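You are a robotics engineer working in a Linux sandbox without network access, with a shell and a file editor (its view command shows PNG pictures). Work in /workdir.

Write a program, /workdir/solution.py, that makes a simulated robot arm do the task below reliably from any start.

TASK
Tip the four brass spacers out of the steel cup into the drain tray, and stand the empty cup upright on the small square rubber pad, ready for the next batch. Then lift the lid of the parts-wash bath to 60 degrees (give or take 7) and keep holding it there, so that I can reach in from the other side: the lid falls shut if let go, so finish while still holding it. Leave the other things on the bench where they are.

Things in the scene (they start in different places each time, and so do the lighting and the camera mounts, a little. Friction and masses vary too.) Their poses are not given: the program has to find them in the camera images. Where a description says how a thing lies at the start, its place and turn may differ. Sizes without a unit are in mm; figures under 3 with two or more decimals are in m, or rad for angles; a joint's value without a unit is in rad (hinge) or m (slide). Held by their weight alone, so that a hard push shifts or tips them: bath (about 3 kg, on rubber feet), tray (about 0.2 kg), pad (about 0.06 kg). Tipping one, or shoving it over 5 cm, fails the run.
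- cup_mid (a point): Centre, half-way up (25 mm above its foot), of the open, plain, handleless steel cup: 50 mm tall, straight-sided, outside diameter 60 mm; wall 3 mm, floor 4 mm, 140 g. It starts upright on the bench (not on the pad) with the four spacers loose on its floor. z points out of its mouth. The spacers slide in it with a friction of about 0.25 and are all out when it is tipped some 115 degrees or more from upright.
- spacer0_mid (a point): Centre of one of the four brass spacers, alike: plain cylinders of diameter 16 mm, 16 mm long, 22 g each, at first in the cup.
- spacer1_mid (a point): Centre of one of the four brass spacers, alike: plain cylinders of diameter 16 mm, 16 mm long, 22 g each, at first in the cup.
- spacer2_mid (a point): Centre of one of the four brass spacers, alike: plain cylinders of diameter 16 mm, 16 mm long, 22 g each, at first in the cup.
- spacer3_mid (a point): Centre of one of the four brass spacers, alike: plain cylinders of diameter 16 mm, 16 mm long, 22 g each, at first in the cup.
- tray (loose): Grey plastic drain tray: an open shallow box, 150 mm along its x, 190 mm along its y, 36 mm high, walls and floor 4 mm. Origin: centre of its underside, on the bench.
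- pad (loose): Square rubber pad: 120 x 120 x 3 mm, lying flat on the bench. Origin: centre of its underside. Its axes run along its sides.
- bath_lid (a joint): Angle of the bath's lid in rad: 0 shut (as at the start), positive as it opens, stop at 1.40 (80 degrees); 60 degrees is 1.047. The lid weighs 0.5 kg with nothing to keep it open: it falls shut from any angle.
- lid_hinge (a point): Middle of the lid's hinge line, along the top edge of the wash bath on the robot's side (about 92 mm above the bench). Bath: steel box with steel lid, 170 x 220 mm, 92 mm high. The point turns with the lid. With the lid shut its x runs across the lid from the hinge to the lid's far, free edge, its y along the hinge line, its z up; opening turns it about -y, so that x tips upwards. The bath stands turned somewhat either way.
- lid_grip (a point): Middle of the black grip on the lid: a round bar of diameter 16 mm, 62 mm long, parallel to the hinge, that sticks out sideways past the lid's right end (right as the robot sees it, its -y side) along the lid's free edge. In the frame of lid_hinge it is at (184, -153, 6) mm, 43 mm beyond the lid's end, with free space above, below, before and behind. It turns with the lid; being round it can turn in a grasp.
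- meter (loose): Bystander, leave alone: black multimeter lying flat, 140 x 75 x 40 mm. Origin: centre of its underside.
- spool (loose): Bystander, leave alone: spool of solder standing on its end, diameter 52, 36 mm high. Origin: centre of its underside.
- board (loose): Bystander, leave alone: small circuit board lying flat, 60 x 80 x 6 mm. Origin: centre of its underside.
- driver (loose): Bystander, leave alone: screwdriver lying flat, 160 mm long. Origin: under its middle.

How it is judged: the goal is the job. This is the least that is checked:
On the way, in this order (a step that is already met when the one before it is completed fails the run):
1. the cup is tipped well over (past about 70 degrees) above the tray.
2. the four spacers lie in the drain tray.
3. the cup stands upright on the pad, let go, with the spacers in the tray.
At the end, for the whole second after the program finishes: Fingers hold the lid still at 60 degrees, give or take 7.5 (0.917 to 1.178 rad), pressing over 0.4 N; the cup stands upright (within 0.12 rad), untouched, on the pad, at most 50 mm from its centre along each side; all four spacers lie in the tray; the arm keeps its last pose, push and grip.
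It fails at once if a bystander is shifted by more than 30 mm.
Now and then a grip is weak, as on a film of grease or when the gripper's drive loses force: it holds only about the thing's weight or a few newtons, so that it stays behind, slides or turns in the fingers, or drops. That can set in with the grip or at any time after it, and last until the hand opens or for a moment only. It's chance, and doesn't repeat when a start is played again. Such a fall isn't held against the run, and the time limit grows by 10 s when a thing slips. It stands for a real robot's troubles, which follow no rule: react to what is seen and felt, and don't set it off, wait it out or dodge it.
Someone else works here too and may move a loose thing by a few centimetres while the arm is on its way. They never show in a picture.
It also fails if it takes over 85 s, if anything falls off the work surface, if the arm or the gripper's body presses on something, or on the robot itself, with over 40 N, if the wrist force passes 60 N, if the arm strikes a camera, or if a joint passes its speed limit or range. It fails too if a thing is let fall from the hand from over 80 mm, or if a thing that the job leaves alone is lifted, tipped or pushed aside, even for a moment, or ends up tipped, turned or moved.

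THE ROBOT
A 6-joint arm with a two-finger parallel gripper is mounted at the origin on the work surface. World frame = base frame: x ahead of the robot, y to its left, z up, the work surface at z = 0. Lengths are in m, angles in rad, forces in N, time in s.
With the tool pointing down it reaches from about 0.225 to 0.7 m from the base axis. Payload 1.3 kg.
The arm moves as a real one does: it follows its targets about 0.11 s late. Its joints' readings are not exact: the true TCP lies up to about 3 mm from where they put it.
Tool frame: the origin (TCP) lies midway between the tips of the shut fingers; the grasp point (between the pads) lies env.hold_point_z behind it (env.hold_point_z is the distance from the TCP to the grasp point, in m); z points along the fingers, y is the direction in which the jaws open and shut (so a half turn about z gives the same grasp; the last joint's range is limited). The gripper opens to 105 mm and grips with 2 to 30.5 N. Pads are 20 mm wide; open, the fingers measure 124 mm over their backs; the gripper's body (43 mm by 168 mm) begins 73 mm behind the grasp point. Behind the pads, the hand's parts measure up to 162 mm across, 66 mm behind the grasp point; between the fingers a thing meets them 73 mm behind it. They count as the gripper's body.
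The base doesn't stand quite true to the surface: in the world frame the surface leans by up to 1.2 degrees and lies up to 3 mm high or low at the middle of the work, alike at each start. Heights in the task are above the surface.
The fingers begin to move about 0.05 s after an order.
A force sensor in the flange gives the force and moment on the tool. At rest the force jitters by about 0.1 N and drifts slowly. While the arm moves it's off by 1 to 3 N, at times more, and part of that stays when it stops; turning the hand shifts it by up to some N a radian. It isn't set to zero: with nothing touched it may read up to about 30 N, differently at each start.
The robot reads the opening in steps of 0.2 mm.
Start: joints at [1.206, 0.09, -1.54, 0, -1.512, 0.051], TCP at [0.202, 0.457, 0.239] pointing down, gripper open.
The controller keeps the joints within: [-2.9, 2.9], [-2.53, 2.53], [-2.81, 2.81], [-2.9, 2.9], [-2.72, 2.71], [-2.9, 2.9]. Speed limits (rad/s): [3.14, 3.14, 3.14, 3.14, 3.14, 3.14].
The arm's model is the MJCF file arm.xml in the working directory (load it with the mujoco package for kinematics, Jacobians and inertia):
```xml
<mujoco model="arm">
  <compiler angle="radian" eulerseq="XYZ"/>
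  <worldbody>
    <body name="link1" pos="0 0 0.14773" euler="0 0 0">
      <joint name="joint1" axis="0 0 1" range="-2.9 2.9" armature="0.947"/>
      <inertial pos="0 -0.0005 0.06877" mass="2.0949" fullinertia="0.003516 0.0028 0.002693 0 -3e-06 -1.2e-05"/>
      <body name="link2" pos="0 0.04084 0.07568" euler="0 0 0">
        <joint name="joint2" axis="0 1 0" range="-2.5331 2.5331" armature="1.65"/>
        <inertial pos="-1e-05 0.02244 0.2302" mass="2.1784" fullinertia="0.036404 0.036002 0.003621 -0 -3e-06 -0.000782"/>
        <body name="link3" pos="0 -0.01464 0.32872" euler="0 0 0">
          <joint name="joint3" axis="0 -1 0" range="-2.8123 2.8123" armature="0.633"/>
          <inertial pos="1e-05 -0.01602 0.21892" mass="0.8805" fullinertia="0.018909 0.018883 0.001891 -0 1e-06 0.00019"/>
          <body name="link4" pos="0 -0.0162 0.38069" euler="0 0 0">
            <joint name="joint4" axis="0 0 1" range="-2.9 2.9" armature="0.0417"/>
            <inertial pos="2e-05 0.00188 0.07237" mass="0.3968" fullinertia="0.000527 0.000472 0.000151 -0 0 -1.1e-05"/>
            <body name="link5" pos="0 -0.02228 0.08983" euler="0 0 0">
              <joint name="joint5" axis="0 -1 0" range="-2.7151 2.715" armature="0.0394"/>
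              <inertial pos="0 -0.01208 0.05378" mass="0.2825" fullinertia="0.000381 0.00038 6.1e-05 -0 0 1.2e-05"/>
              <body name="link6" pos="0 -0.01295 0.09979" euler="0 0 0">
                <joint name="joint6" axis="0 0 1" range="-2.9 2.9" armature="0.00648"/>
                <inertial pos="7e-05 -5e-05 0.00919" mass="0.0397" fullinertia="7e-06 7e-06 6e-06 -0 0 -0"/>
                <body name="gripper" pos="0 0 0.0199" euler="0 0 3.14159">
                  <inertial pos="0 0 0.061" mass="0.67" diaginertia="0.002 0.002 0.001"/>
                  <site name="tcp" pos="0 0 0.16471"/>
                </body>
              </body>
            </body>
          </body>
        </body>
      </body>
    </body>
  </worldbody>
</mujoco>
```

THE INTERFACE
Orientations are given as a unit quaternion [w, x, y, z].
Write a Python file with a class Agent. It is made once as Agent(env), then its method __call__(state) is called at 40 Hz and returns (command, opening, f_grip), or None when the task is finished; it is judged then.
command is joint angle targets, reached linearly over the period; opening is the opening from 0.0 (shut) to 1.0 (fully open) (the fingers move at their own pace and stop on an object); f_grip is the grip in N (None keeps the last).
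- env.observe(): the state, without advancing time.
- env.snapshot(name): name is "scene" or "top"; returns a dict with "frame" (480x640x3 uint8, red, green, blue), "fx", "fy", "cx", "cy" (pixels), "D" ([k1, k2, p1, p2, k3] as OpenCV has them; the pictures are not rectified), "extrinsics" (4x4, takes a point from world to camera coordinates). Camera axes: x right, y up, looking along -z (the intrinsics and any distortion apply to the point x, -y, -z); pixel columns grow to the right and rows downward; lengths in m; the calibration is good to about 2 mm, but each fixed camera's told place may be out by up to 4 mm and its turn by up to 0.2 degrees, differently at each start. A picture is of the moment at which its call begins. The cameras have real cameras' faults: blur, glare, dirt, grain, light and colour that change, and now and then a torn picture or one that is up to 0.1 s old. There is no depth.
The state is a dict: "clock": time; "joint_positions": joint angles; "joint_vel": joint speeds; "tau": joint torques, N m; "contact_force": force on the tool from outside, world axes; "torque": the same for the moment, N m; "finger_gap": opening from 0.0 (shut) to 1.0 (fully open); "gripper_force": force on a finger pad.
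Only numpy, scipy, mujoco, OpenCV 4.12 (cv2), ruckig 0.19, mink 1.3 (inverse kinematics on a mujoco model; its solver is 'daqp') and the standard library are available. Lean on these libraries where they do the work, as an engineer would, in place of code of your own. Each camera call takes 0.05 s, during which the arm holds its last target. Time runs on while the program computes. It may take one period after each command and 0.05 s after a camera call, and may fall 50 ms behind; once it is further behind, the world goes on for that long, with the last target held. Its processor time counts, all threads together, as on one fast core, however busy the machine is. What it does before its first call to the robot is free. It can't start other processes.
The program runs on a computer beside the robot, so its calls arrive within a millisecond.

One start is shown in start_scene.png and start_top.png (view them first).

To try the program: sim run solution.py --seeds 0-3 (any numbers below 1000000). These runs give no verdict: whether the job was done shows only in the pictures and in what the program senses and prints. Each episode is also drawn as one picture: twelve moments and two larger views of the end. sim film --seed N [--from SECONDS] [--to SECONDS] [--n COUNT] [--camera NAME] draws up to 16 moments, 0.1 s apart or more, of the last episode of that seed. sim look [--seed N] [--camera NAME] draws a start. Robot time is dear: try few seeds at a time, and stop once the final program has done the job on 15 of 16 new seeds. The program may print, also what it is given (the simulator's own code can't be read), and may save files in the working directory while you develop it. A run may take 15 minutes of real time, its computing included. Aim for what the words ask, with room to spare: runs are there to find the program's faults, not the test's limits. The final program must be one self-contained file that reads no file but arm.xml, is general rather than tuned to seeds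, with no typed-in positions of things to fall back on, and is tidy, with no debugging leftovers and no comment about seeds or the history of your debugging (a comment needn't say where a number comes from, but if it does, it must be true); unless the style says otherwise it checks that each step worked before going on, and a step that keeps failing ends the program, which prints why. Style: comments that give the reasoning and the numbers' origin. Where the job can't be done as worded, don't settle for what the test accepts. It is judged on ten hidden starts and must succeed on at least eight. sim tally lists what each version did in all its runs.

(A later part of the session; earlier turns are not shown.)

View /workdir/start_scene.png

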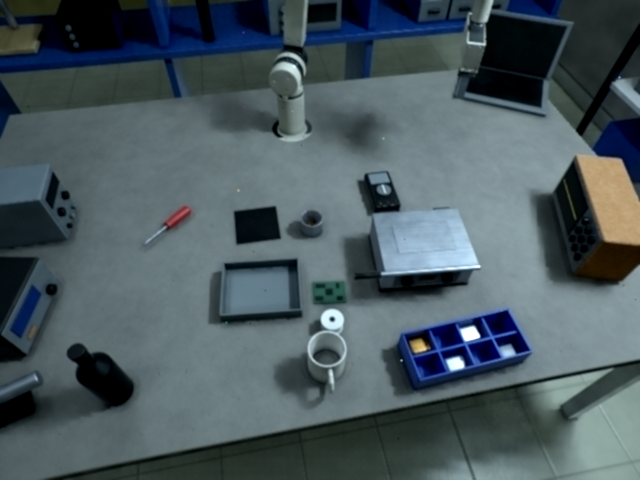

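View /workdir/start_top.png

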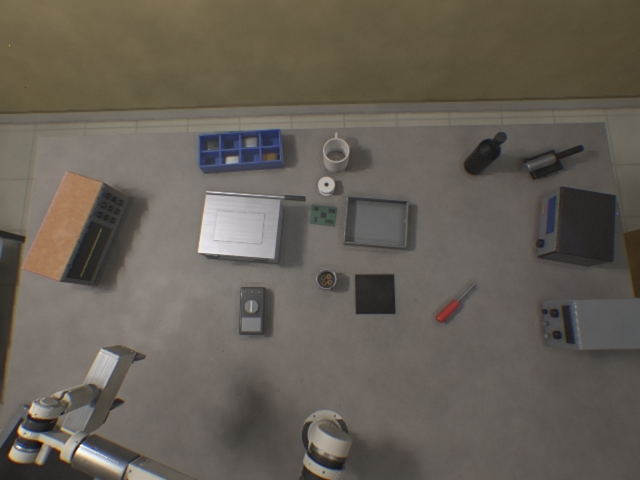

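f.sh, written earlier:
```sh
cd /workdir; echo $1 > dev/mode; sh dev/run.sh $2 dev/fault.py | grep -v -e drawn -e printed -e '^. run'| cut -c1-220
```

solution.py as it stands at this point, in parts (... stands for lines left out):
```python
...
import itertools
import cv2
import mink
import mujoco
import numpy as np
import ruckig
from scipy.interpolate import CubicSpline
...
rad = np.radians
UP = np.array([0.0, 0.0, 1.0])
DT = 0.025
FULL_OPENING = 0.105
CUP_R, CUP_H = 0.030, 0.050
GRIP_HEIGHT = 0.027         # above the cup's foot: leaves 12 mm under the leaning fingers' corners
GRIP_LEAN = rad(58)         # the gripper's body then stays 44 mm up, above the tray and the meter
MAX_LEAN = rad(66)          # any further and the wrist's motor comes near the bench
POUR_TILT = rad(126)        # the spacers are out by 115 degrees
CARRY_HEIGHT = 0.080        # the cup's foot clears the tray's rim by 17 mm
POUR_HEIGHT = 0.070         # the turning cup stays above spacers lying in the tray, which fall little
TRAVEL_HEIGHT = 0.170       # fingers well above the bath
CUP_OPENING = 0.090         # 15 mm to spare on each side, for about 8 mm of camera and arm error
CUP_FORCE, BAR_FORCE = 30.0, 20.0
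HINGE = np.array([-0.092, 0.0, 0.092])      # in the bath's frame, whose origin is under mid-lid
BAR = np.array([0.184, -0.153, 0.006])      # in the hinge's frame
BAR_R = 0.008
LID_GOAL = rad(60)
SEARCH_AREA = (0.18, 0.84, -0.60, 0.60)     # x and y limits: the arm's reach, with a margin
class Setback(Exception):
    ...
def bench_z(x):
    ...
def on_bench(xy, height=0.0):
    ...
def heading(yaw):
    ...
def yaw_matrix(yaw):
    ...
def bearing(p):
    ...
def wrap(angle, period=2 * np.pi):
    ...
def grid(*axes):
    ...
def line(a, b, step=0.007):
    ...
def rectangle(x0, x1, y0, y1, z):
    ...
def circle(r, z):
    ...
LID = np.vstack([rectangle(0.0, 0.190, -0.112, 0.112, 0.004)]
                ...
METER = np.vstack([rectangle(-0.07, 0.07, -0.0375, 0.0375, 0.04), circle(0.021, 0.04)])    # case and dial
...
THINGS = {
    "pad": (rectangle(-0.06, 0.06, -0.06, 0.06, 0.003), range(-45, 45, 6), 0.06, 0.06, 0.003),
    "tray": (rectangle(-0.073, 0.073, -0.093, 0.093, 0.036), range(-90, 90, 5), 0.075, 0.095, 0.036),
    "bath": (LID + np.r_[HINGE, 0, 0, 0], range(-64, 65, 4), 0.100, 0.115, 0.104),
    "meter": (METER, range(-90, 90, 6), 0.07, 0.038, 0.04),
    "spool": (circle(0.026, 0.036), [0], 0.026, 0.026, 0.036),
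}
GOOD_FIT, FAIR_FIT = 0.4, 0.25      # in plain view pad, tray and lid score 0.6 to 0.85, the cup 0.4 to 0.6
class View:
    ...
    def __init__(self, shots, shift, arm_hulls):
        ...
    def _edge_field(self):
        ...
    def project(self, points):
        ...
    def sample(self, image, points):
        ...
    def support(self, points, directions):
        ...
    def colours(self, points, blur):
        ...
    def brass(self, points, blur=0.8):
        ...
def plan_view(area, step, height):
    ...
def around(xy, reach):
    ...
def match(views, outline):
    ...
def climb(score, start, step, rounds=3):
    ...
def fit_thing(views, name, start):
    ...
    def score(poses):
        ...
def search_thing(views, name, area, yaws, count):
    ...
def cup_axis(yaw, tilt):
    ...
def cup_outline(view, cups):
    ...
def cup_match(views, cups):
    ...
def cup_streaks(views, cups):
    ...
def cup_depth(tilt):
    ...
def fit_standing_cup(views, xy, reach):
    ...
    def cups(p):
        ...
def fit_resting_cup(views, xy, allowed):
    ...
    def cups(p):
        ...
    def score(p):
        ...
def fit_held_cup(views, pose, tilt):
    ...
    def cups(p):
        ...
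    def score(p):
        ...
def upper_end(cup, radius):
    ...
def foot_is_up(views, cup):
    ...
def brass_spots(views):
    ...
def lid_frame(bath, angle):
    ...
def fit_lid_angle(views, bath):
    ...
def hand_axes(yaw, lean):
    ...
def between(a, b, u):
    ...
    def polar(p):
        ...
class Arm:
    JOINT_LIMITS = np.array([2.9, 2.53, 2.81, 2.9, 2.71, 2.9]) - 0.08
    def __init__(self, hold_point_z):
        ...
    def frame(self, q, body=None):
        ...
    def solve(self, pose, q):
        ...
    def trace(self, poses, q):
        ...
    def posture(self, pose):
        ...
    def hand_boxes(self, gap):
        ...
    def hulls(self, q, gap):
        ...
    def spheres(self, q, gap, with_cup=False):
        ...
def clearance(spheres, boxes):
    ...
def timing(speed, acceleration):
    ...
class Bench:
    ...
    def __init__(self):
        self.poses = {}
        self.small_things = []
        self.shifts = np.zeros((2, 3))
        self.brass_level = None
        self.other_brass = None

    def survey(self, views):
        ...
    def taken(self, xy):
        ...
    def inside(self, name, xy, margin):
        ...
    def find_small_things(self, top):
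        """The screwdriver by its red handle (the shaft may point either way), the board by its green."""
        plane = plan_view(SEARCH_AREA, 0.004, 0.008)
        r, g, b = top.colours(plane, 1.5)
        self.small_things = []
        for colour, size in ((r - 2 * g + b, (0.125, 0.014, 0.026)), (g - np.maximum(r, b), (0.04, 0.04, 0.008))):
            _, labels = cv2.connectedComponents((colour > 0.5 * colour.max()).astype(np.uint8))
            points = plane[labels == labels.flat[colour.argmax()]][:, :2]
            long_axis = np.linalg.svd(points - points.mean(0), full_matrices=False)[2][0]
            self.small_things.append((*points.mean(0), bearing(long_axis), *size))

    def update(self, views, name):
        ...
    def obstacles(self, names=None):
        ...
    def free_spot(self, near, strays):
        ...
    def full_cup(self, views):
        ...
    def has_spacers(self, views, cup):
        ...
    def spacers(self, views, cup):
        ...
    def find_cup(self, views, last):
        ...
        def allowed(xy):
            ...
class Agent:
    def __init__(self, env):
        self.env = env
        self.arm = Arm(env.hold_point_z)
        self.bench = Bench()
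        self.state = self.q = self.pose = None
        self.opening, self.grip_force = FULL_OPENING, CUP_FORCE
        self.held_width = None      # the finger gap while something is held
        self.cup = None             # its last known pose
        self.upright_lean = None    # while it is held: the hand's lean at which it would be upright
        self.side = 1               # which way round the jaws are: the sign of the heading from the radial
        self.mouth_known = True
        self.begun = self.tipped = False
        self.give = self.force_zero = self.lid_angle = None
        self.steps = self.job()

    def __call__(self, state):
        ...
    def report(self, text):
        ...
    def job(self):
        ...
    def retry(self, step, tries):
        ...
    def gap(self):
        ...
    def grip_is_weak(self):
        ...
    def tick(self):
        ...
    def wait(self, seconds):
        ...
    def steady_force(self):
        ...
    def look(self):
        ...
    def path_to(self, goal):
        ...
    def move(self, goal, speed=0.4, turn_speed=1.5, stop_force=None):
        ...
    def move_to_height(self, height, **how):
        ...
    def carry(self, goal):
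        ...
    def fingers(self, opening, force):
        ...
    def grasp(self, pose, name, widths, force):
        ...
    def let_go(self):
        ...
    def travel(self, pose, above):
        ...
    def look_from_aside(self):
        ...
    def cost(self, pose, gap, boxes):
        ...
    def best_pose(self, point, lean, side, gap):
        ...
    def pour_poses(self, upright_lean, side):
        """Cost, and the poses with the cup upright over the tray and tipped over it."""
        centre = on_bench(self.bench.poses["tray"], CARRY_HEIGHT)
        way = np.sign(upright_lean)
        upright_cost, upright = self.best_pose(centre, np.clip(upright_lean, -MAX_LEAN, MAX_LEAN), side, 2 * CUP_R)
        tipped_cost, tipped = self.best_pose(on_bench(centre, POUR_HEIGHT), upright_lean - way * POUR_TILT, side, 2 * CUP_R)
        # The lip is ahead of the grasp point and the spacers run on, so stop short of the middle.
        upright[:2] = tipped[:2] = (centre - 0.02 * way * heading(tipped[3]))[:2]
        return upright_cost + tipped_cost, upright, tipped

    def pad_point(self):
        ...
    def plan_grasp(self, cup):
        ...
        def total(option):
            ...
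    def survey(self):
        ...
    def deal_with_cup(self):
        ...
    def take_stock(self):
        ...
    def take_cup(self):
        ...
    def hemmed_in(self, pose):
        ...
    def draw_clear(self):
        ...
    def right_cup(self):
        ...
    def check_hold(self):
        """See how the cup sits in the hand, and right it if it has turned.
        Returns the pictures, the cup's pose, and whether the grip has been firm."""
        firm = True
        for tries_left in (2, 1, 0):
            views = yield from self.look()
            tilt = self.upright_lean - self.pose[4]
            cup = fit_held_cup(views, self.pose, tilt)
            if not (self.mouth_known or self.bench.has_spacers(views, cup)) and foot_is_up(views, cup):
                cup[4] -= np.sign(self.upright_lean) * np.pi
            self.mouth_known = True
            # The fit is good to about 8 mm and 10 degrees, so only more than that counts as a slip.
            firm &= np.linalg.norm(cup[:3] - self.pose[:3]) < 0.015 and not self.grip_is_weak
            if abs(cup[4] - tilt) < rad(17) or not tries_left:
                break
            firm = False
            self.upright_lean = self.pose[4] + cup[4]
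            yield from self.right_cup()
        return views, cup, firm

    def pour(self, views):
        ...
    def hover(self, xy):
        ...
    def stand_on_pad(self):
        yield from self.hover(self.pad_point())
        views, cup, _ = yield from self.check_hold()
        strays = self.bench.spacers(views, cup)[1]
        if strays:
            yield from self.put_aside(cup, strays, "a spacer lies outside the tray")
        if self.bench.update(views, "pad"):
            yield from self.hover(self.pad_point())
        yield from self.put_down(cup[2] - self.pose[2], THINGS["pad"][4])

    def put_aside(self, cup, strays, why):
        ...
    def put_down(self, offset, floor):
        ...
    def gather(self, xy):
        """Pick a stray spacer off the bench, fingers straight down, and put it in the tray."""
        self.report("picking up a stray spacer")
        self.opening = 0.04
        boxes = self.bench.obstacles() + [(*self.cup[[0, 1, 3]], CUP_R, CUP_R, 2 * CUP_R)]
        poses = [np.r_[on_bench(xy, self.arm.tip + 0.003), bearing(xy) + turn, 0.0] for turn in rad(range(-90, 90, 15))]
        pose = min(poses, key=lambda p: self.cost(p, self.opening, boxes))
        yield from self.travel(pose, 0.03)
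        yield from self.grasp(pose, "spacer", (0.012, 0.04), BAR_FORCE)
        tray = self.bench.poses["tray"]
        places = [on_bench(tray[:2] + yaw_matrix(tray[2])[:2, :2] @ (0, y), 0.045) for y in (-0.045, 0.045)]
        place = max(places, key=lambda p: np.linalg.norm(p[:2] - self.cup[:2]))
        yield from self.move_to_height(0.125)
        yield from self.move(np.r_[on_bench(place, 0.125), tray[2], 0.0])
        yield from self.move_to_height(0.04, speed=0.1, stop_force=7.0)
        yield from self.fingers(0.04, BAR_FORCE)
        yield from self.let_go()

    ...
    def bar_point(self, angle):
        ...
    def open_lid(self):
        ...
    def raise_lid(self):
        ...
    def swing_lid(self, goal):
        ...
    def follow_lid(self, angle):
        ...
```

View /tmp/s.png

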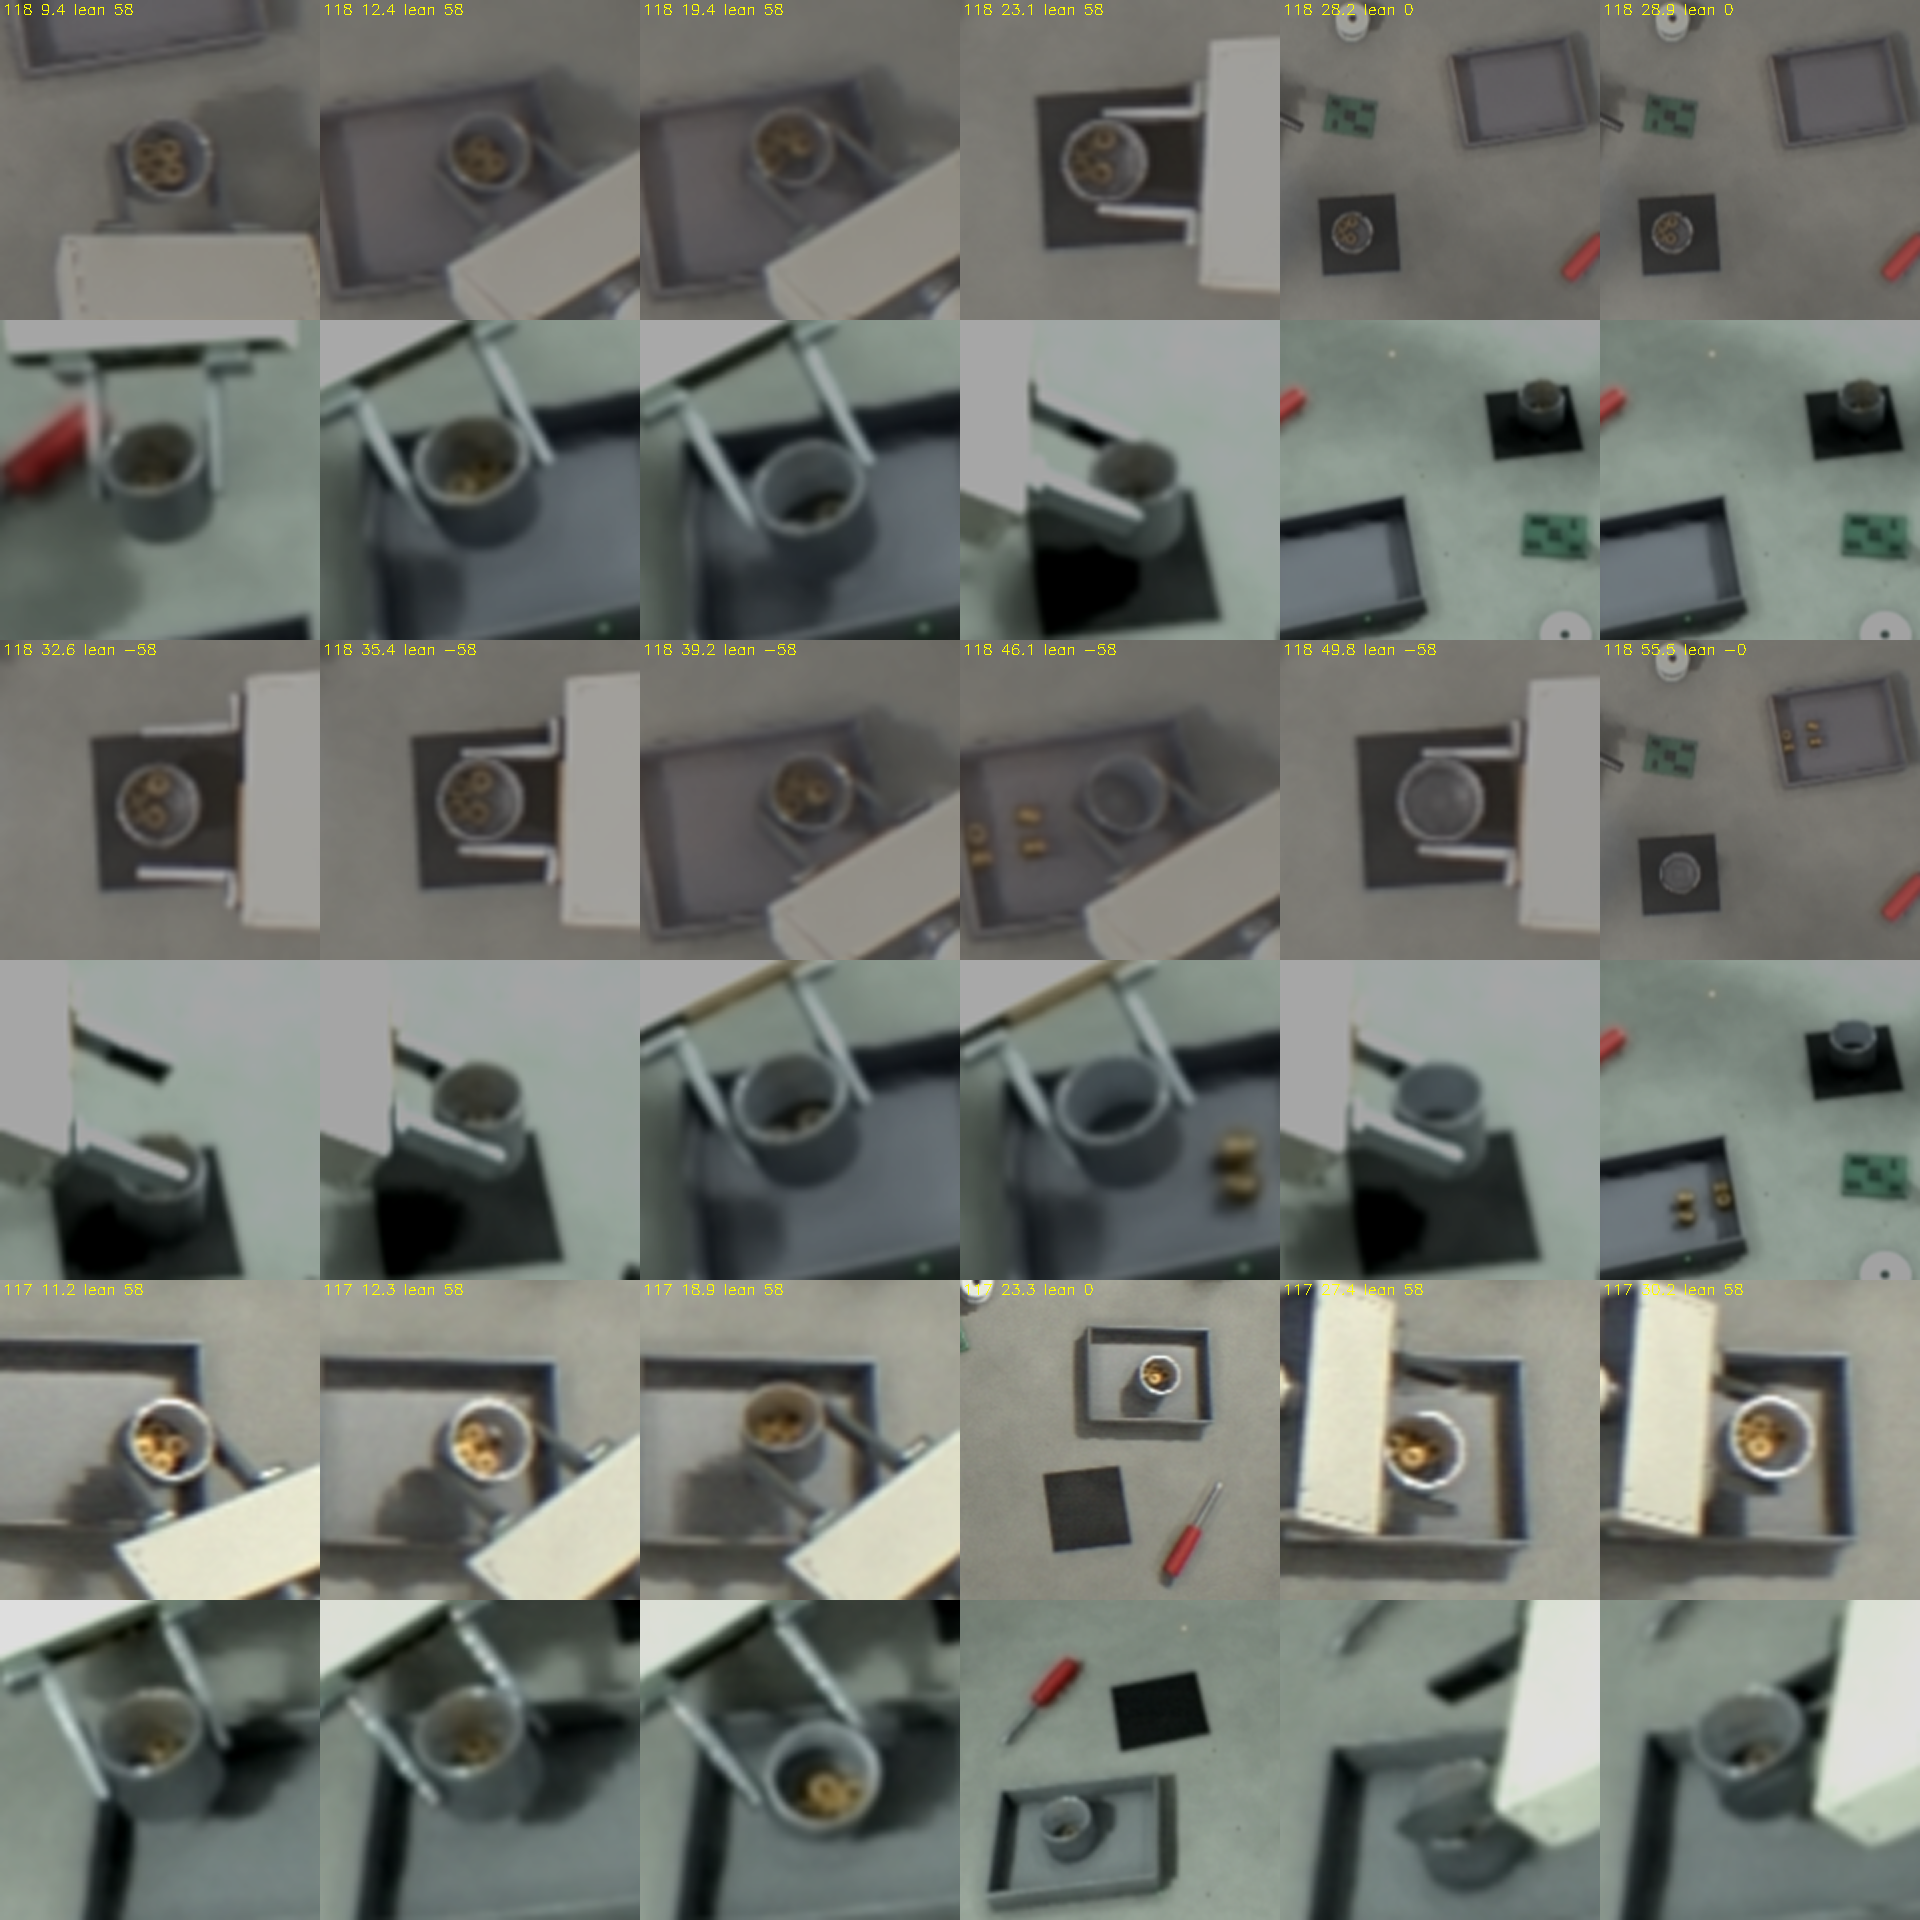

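```bash
cd /workdir; python - <<'E'
s=open('solution.py').read()
def rep(a,b):
    global s
    assert s.count(a)==1,a
    s=s.replace(a,b)
rep('''        yield from self.put_down(cup[2] - self.pose[2], THINGS["pad"][4])
''','''        yield from self.put_down(offset, THINGS["pad"][4])
        if self.bench.has_spacers(views, cup):      # it must have turned in the fingers while being tipped
            raise Setback("spacers are still in the cup")
''')
rep('''        strays = self.bench.spacers(views, cup)[1]
''','''        offset, strays = cup[2] - self.pose[2], self.bench.spacers(views, cup)[1]
''')
rep('''        centre = on_bench(self.bench.poses["tray"], CARRY_HEIGHT)
        way = np.sign(upright_lean)
        upright_cost, upright = self.best_pose(centre, np.clip(upright_lean, -MAX_LEAN, MAX_LEAN), side, 2 * CUP_R)
        tipped_cost, tipped = self.best_pose(on_bench(centre, POUR_HEIGHT), upright_lean - way * POUR_TILT, side, 2 * CUP_R)
''','''        tray, way = self.bench.poses["tray"], np.sign(upright_lean)
        first_lean, last_lean = np.clip(upright_lean, -MAX_LEAN, MAX_LEAN), upright_lean - way * POUR_TILT
        upright_cost, upright = self.best_pose(on_bench(tray, CARRY_HEIGHT), first_lean, side, 2 * CUP_R)
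        tipped_cost, tipped = self.best_pose(on_bench(tray, POUR_HEIGHT), last_lean, side, 2 * CUP_R)
''')
rep("(centre - 0.02 * way * heading(tipped[3]))[:2]","tray[:2] - 0.02 * way * heading(tipped[3])[:2]")
rep('''        poses = [np.r_[on_bench(xy, self.arm.tip + 0.003), bearing(xy) + turn, 0.0] for turn in rad(range(-90, 90, 15))]
''','''        point = on_bench(xy, self.arm.tip + 0.003)
        poses = [np.r_[point, bearing(xy) + turn, 0.0] for turn in rad(range(-90, 90, 15))]
''')
rep('''        places = [on_bench(tray[:2] + yaw_matrix(tray[2])[:2, :2] @ (0, y), 0.045) for y in (-0.045, 0.045)]
        place = max(places, key=lambda p: np.linalg.norm(p[:2] - self.cup[:2]))
''','''        halves = [tray[:2] + yaw_matrix(tray[2])[:2, :2] @ (0, y) for y in (-0.045, 0.045)]
        place = max(halves, key=lambda p: np.linalg.norm(p - self.cup[:2]))     # the cup may be in the other
''')
rep('''        self.begun = self.tipped = False
        self.give = self.force_zero = self.lid_angle = None
''','''        self.begun = False          # whether the cup may have been touched since the survey
        self.tipped = False         # whether it has been tipped over the tray
        self.give = None            # the hand's offset from the lid's arc as seen, learnt from the forces
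        self.force_zero = self.lid_angle = None
''')
rep("        self.mouth_known = True\n        self.begun","        self.mouth_known = True     # not after a fall, until the cup's upper end has been looked at\n        self.begun")
rep('''        self.small_things = []
        self.shifts = np.zeros((2, 3))
        self.brass_level = None
        self.other_brass = None
''','''        self.small_things = []
        self.shifts = np.zeros((2, 3))      # corrections to the two cameras' places
        self.brass_level = None             # how strongly the spacers show in this light
        self.other_brass = None
''')
open('solution.py','w').write(s)
E
awk 'length>120' solution.py; python -m pyflakes solution.py 2>/dev/null; OMP_NUM_THREADS=1 python dev/fuzz.py 300 320 && sim run solution.py --seeds 2000-2007 | grep -v printed
```

```text
bad 0 time 34.14999999999913 39.84999999999881
seed 2000: ran (38.95 s, 0.75 s of it while the program computed)
  peaks (forces smoothed over 0.04 s; joint_speed as a share of its limit): {'wrist_N': 8.75, 'joint_speed': 0.55}; upsets: ['tray was moved 18 mm at 2.8 s']
     27.8 s  the spacers are in the tray and the empty cup stands on the pad
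     37.2 s  the lid is seen at 60.5 degrees
     37.6 s  done: holding the lid open
seed 2001: ran (37.4 s, 0.62 s of it while the program computed)
  peaks (forces smoothed over 0.04 s; joint_speed as a share of its limit): {'wrist_N': 10.3, 'joint_speed': 0.63}
     25.8 s  the spacers are in the tray and the empty cup stands on the pad
     35.7 s  the lid is seen at 59.5 degrees
     36.1 s  done: holding the lid open
seed 2002: ran (37.78 s, 0.63 s of it while the program computed)
  peaks (forces smoothed over 0.04 s; joint_speed as a share of its limit): {'wrist_N': 11.91, 'joint_speed': 0.63}
     26.9 s  the spacers are in the tray and the empty cup stands on the pad
     36.1 s  the lid is seen at 59.5 degrees
     36.5 s  done: holding the lid open
seed 2003: ran (39.29 s, 0.77 s of it while the program computed)
  peaks (forces smoothed over 0.04 s; joint_speed as a share of its limit): {'wrist_N': 8.85, 'joint_speed': 0.63}
     28.4 s  the spacers are in the tray and the empty cup stands on the pad
     37.6 s  the lid is seen at 59.5 degrees
     38.0 s  done: holding the lid open
seed 2004: ran (38.27 s, 0.59 s of it while the program computed)
  peaks (forces smoothed over 0.04 s; joint_speed as a share of its limit): {'wrist_N': 8.85, 'joint_speed': 0.63}; upsets: ['tray was moved 35 mm at 8.6 s']
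     27.0 s  the spacers are in the tray and the empty cup stands on the pad
     36.6 s  the lid is seen at 60.5 degrees
     37.0 s  done: holding the lid open
seed 2005: ran (42.97 s, 0.77 s of it while the program computed)
  peaks (forces smoothed over 0.04 s; joint_speed as a share of its limit): {'wrist_N': 9.34, 'joint_speed': 0.63}; upsets: ['tray was moved 27 mm at 9.6 s']
     32.1 s  the spacers are in the tray and the empty cup stands on the pad
     41.3 s  the lid is seen at 60.0 degrees
     41.7 s  done: holding the lid open
seed 2006: ran (39.69 s, 0.72 s of it while the program computed)
  peaks (forces smoothed over 0.04 s; joint_speed as a share of its limit): {'wrist_N': 15.2, 'joint_speed': 0.6}; upsets: ['tray was moved 24 mm at 9.4 s']
     29.0 s  the spacers are in the tray and the empty cup stands on the pad
     38.0 s  the lid is seen at 60.5 degrees
     38.4 s  done: holding the lid open
seed 2007: ran (42.6 s, 0.78 s of it while the program computed)
  peaks (forces smoothed over 0.04 s; joint_speed as a share of its limit): {'wrist_N': 12.19, 'joint_speed': 0.63}; upsets: ['tray was moved 34 mm at 9.7 s']
     31.9 s  the spacers are in the tray and the empty cup stands on the pad
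     40.9 s  the lid is seen at 59.5 degrees
     41.3 s  done: holding the lid open
seed 2000 drawn, picture: /workdir/pics/film_63_2000.png
seed 2001 drawn, picture: /workdir/pics/film_63_2001.png
seed 2002 drawn, picture: /workdir/pics/film_63_2002.png
seed 2003 drawn, picture: /workdir/pics/film_63_2003.png
seed 2004 drawn, picture: /workdir/pics/film_63_2004.png
seed 2005 drawn, picture: /workdir/pics/film_63_2005.png
seed 2006 drawn, picture: /workdir/pics/film_63_2006.png
seed 2007 drawn, picture: /workdir/pics/film_63_2007.png
8 run
```

```bash
cd /workdir; sim run solution.py --seeds 2008-2015 | grep -v -e printed -e drawn; sim tally | tail -3
python - <<'E'
import cv2,glob,numpy as np
for b in (0,1):
    ims=[]
    for s in range(2000+8*b,2008+8*b):
        im=cv2.imread(glob.glob(f'pics/film_*_{s}.png')[0])[675:]
        c=np.hstack([im[110:340,130:470],im[90:320,750:1090]]); c=cv2.resize(c,None,fx=1.45,fy=1.45,interpolation=cv2.INTER_CUBIC); cv2.putText(c,str(s),(4,18),0,.6,(0,255,255),2); ims.append(c)
    cv2.imwrite(f'/tmp/end{b}.png',np.hstack([np.vstack(ims[:4]),np.vstack(ims[4:])]))
E
```

View /tmp/end0.png

View /tmp/end1.png

```text
seed 2008: ran (37.98 s, 0.62 s of it while the program computed)
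  peaks (forces smoothed over 0.04 s; joint_speed as a share of its limit): {'wrist_N': 8.87, 'joint_speed': 0.55}
     26.9 s  the spacers are in the tray and the empty cup stands on the pad
     36.3 s  the lid is seen at 60.0 degrees
     36.7 s  done: holding the lid open
seed 2009: ran (37.17 s, 0.42 s of it while the program computed)
  peaks (forces smoothed over 0.04 s; joint_speed as a share of its limit): {'wrist_N': 8.99, 'joint_speed': 0.58}; upsets: ['tray was moved 31 mm at 3.5 s']
     26.4 s  the spacers are in the tray and the empty cup stands on the pad
     35.5 s  the lid is seen at 60.0 degrees
     35.9 s  done: holding the lid open
seed 2010: ran (39.49 s, 0.57 s of it while the program computed)
  peaks (forces smoothed over 0.04 s; joint_speed as a share of its limit): {'wrist_N': 12.86, 'joint_speed': 0.63}
     28.6 s  the spacers are in the tray and the empty cup stands on the pad
     37.8 s  the lid is seen at 60.0 degrees
     38.2 s  done: holding the lid open
seed 2011: ran (38.36 s, 0.66 s of it while the program computed)
  peaks (forces smoothed over 0.04 s; joint_speed as a share of its limit): {'wrist_N': 10.6, 'joint_speed': 0.49}; upsets: ['tray was moved 30 mm at 8.9 s']
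     27.0 s  the spacers are in the tray and the empty cup stands on the pad
     36.7 s  the lid is seen at 61.0 degrees
     37.1 s  done: holding the lid open
seed 2012: ran (36.4 s, 0.4 s of it while the program computed)
  peaks (forces smoothed over 0.04 s; joint_speed as a share of its limit): {'wrist_N': 8.26, 'joint_speed': 0.63}
     25.4 s  the spacers are in the tray and the empty cup stands on the pad
     34.7 s  the lid is seen at 59.5 degrees
     35.1 s  done: holding the lid open
seed 2013: ran (39.55 s, 0.53 s of it while the program computed)
  peaks (forces smoothed over 0.04 s; joint_speed as a share of its limit): {'wrist_N': 10.06, 'joint_speed': 0.49}; upsets: ['tray was moved 24 mm at 3.7 s']
     27.0 s  the spacers are in the tray and the empty cup stands on the pad
     36.6 s  the lid is seen at 62.5 degrees
     37.9 s  the lid is seen at 60.5 degrees
     38.2 s  done: holding the lid open
seed 2014: ran (37.46 s, 0.51 s of it while the program computed)
  peaks (forces smoothed over 0.04 s; joint_speed as a share of its limit): {'wrist_N': 9.26, 'joint_speed': 0.63}; upsets: ['tray was moved 28 mm at 8.5 s']
     26.5 s  the spacers are in the tray and the empty cup stands on the pad
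     35.8 s  the lid is seen at 59.0 degrees
     36.2 s  done: holding the lid open
seed 2015: ran (42.93 s, 0.66 s of it while the program computed)
  peaks (forces smoothed over 0.04 s; joint_speed as a share of its limit): {'wrist_N': 8.46, 'joint_speed': 0.63}; upsets: ['tray was moved 31 mm at 9.2 s']
     31.5 s  the spacers are in the tray and the empty cup stands on the pad
     41.2 s  the lid is seen at 60.5 degrees
     41.6 s  done: holding the lid open
8 run
version 9, dev/fault.py: 4 runs, on seeds 100,105,111,116; peak wrist force 12 N, highest fall 72 mm, largest shift of a thing to be left alone 0 mm
version 10, dev/fault.py: 2 runs, on seeds 117-118; peak wrist force 10 N, highest fall 44 mm, largest shift of a thing to be left alone 0 mm
version 11, solution.py as it stands: 16 runs, on seeds 2000-2015; peak wrist force 15 N, highest fall 45 mm, largest shift of a thing to be left alone 0 mm
```

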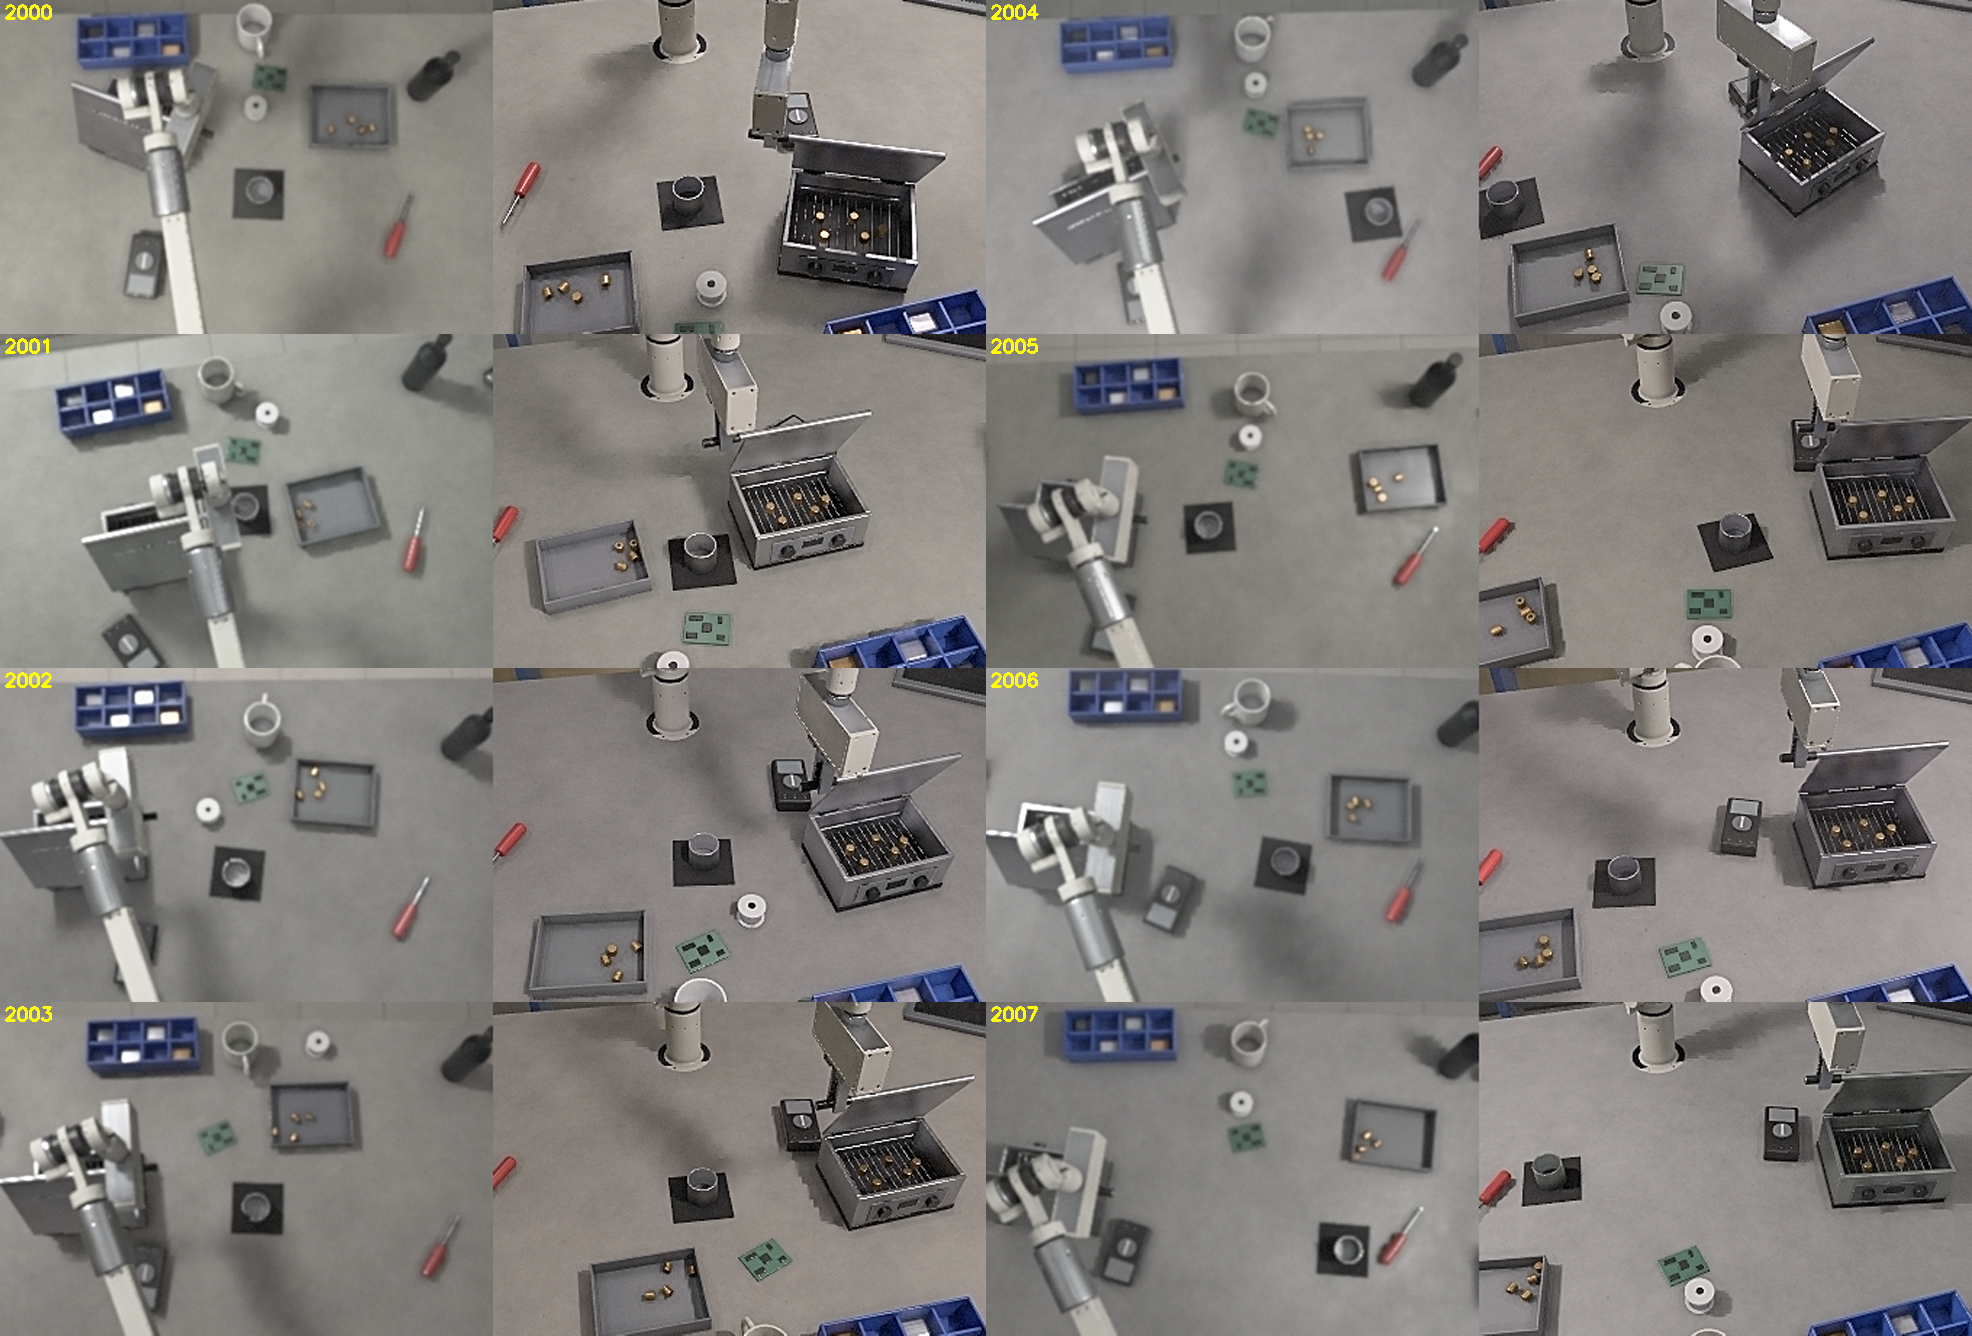

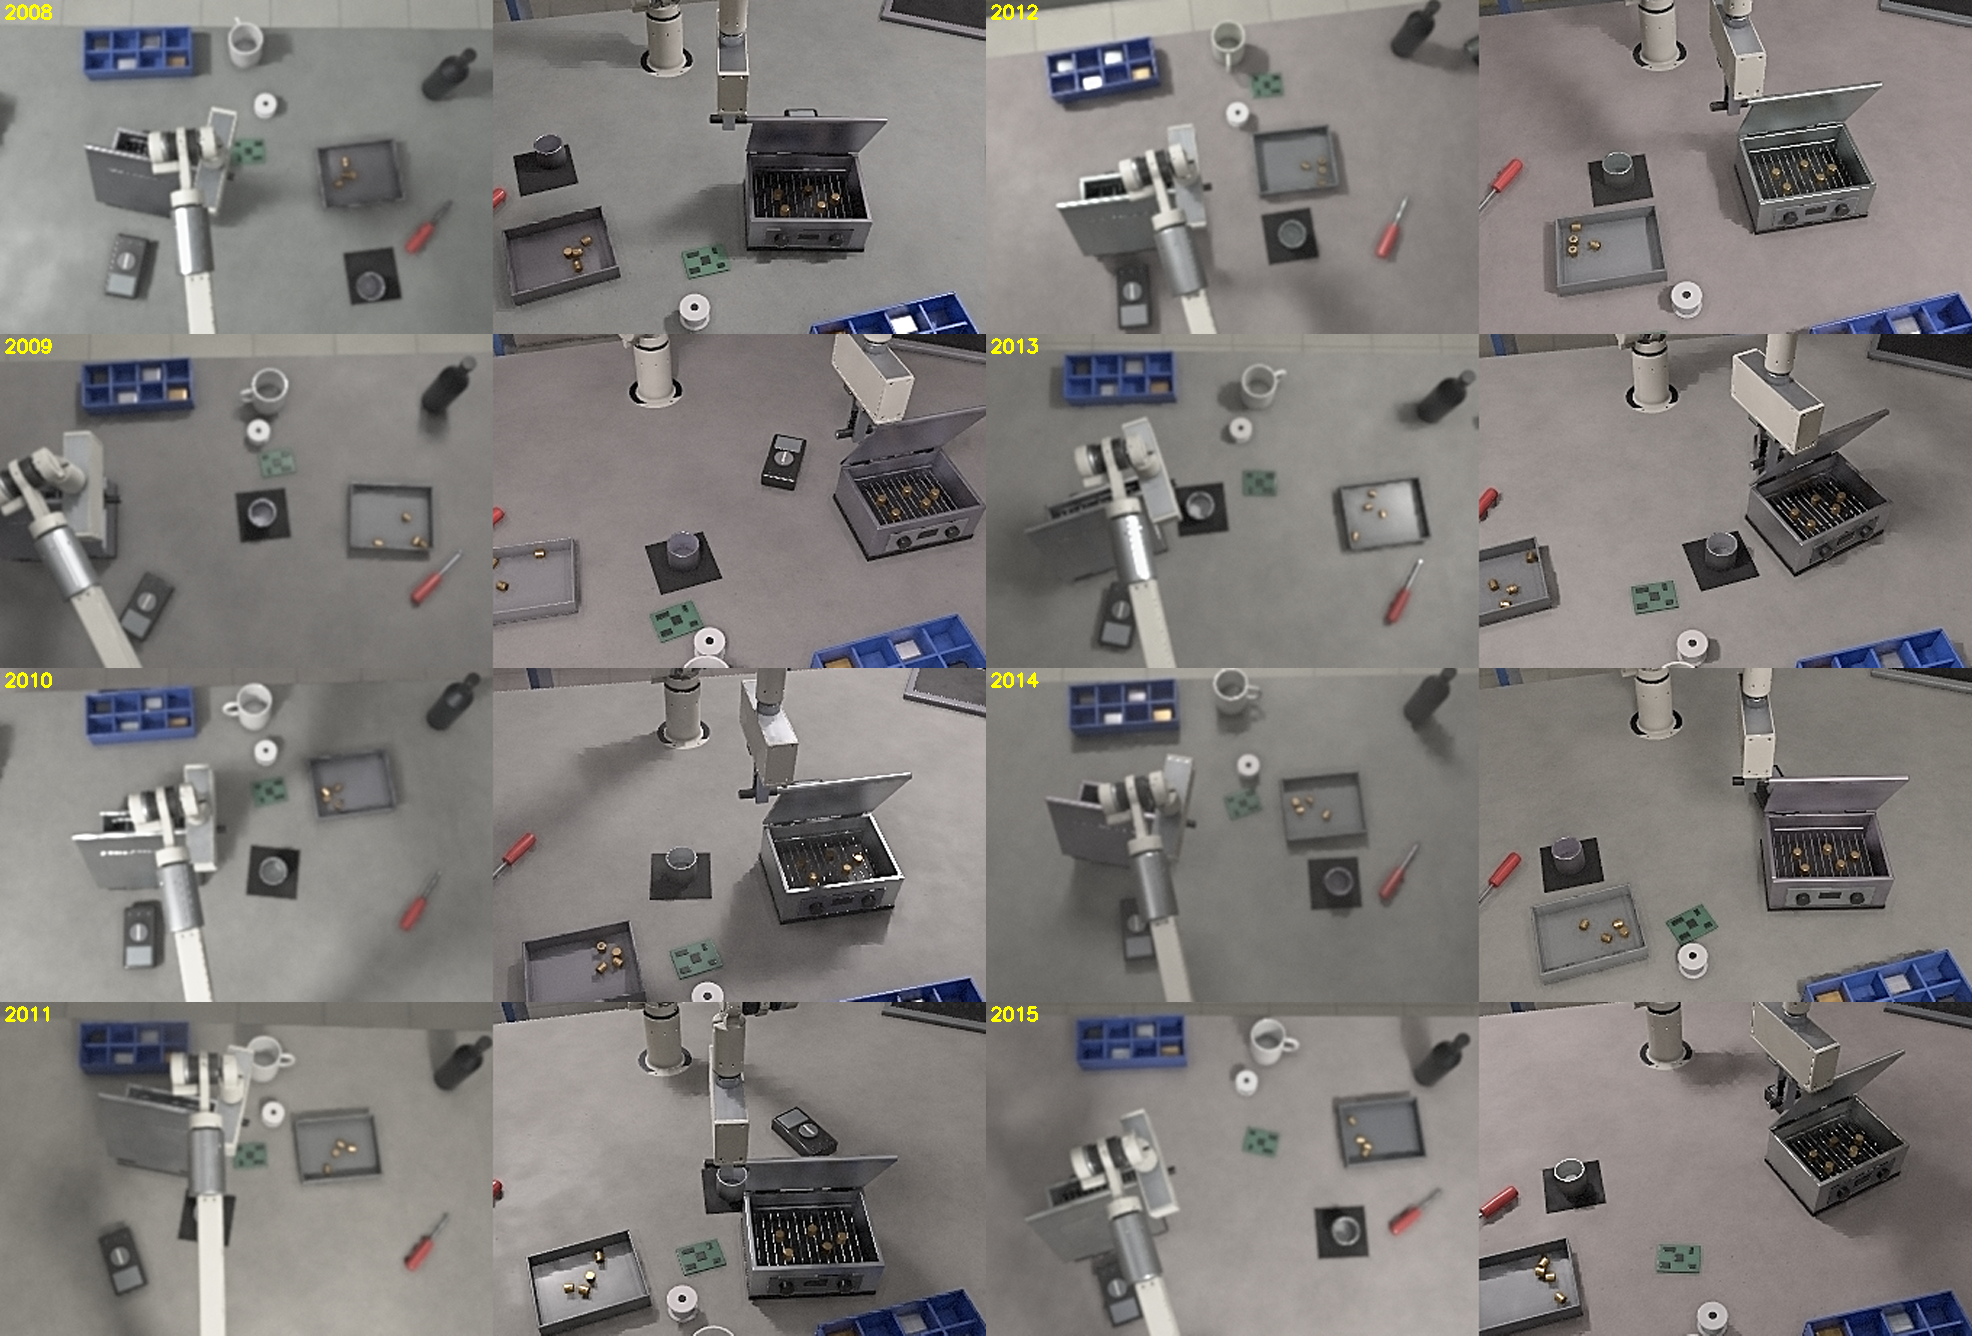

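```bash
cd /workdir; python - <<'E'
import cv2,glob,numpy as np
ims=[]
for s in (2001,2005,2007,2009,2013,2015):
    im=cv2.imread(glob.glob(f'pics/film_*_{s}.png')[0])[675:]
    c=cv2.resize(im[215:335,710:870],None,fx=4,fy=4,interpolation=cv2.INTER_CUBIC); cv2.putText(c,str(s),(4,18),0,.6,(0,255,255),2); ims.append(c)
cv2.imwrite('/tmp/z.png',np.vstack([np.hstack(ims[:3]),np.hstack(ims[3:])]))
E
rm -rf data __pycache__ dev/__pycache__; grep -n -i -E "seed|print\(|debug|open\(" solution.py; sim tally | tail -1
```

View /tmp/z.png

```text
451:        seed = np.array([bearing(pose), 0.5, -1.4, 0.0, -1.25, np.clip(bearing(pose) - pose[3], -2.8, 2.8)])
452:        path = self.trace([np.r_[pose[:4], share * pose[4]] for share in (0.4, 1.0)], seed)
663:        print(f"{self.state['clock']:5.1f} s  {text}")
version 11, solution.py as it stands: 16 runs, on seeds 2000-2015; peak wrist force 15 N, highest fall 45 mm, largest shift of a thing to be left alone 0 mm
```

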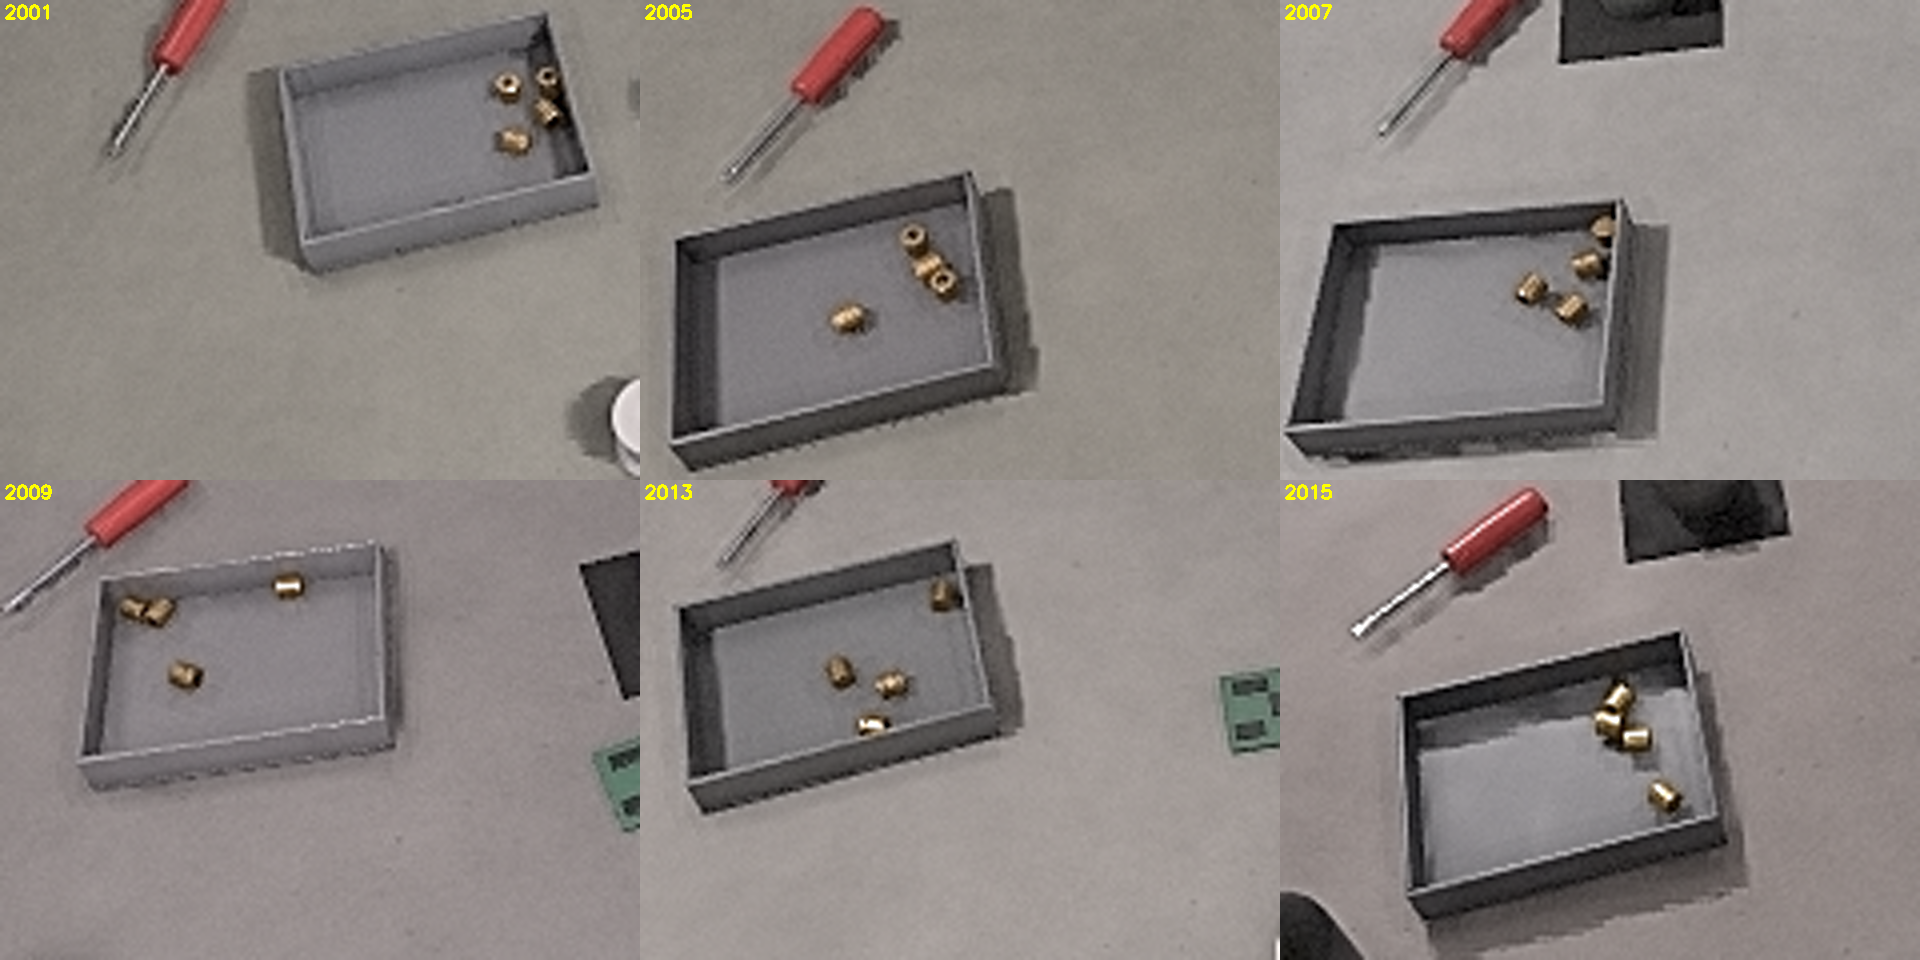

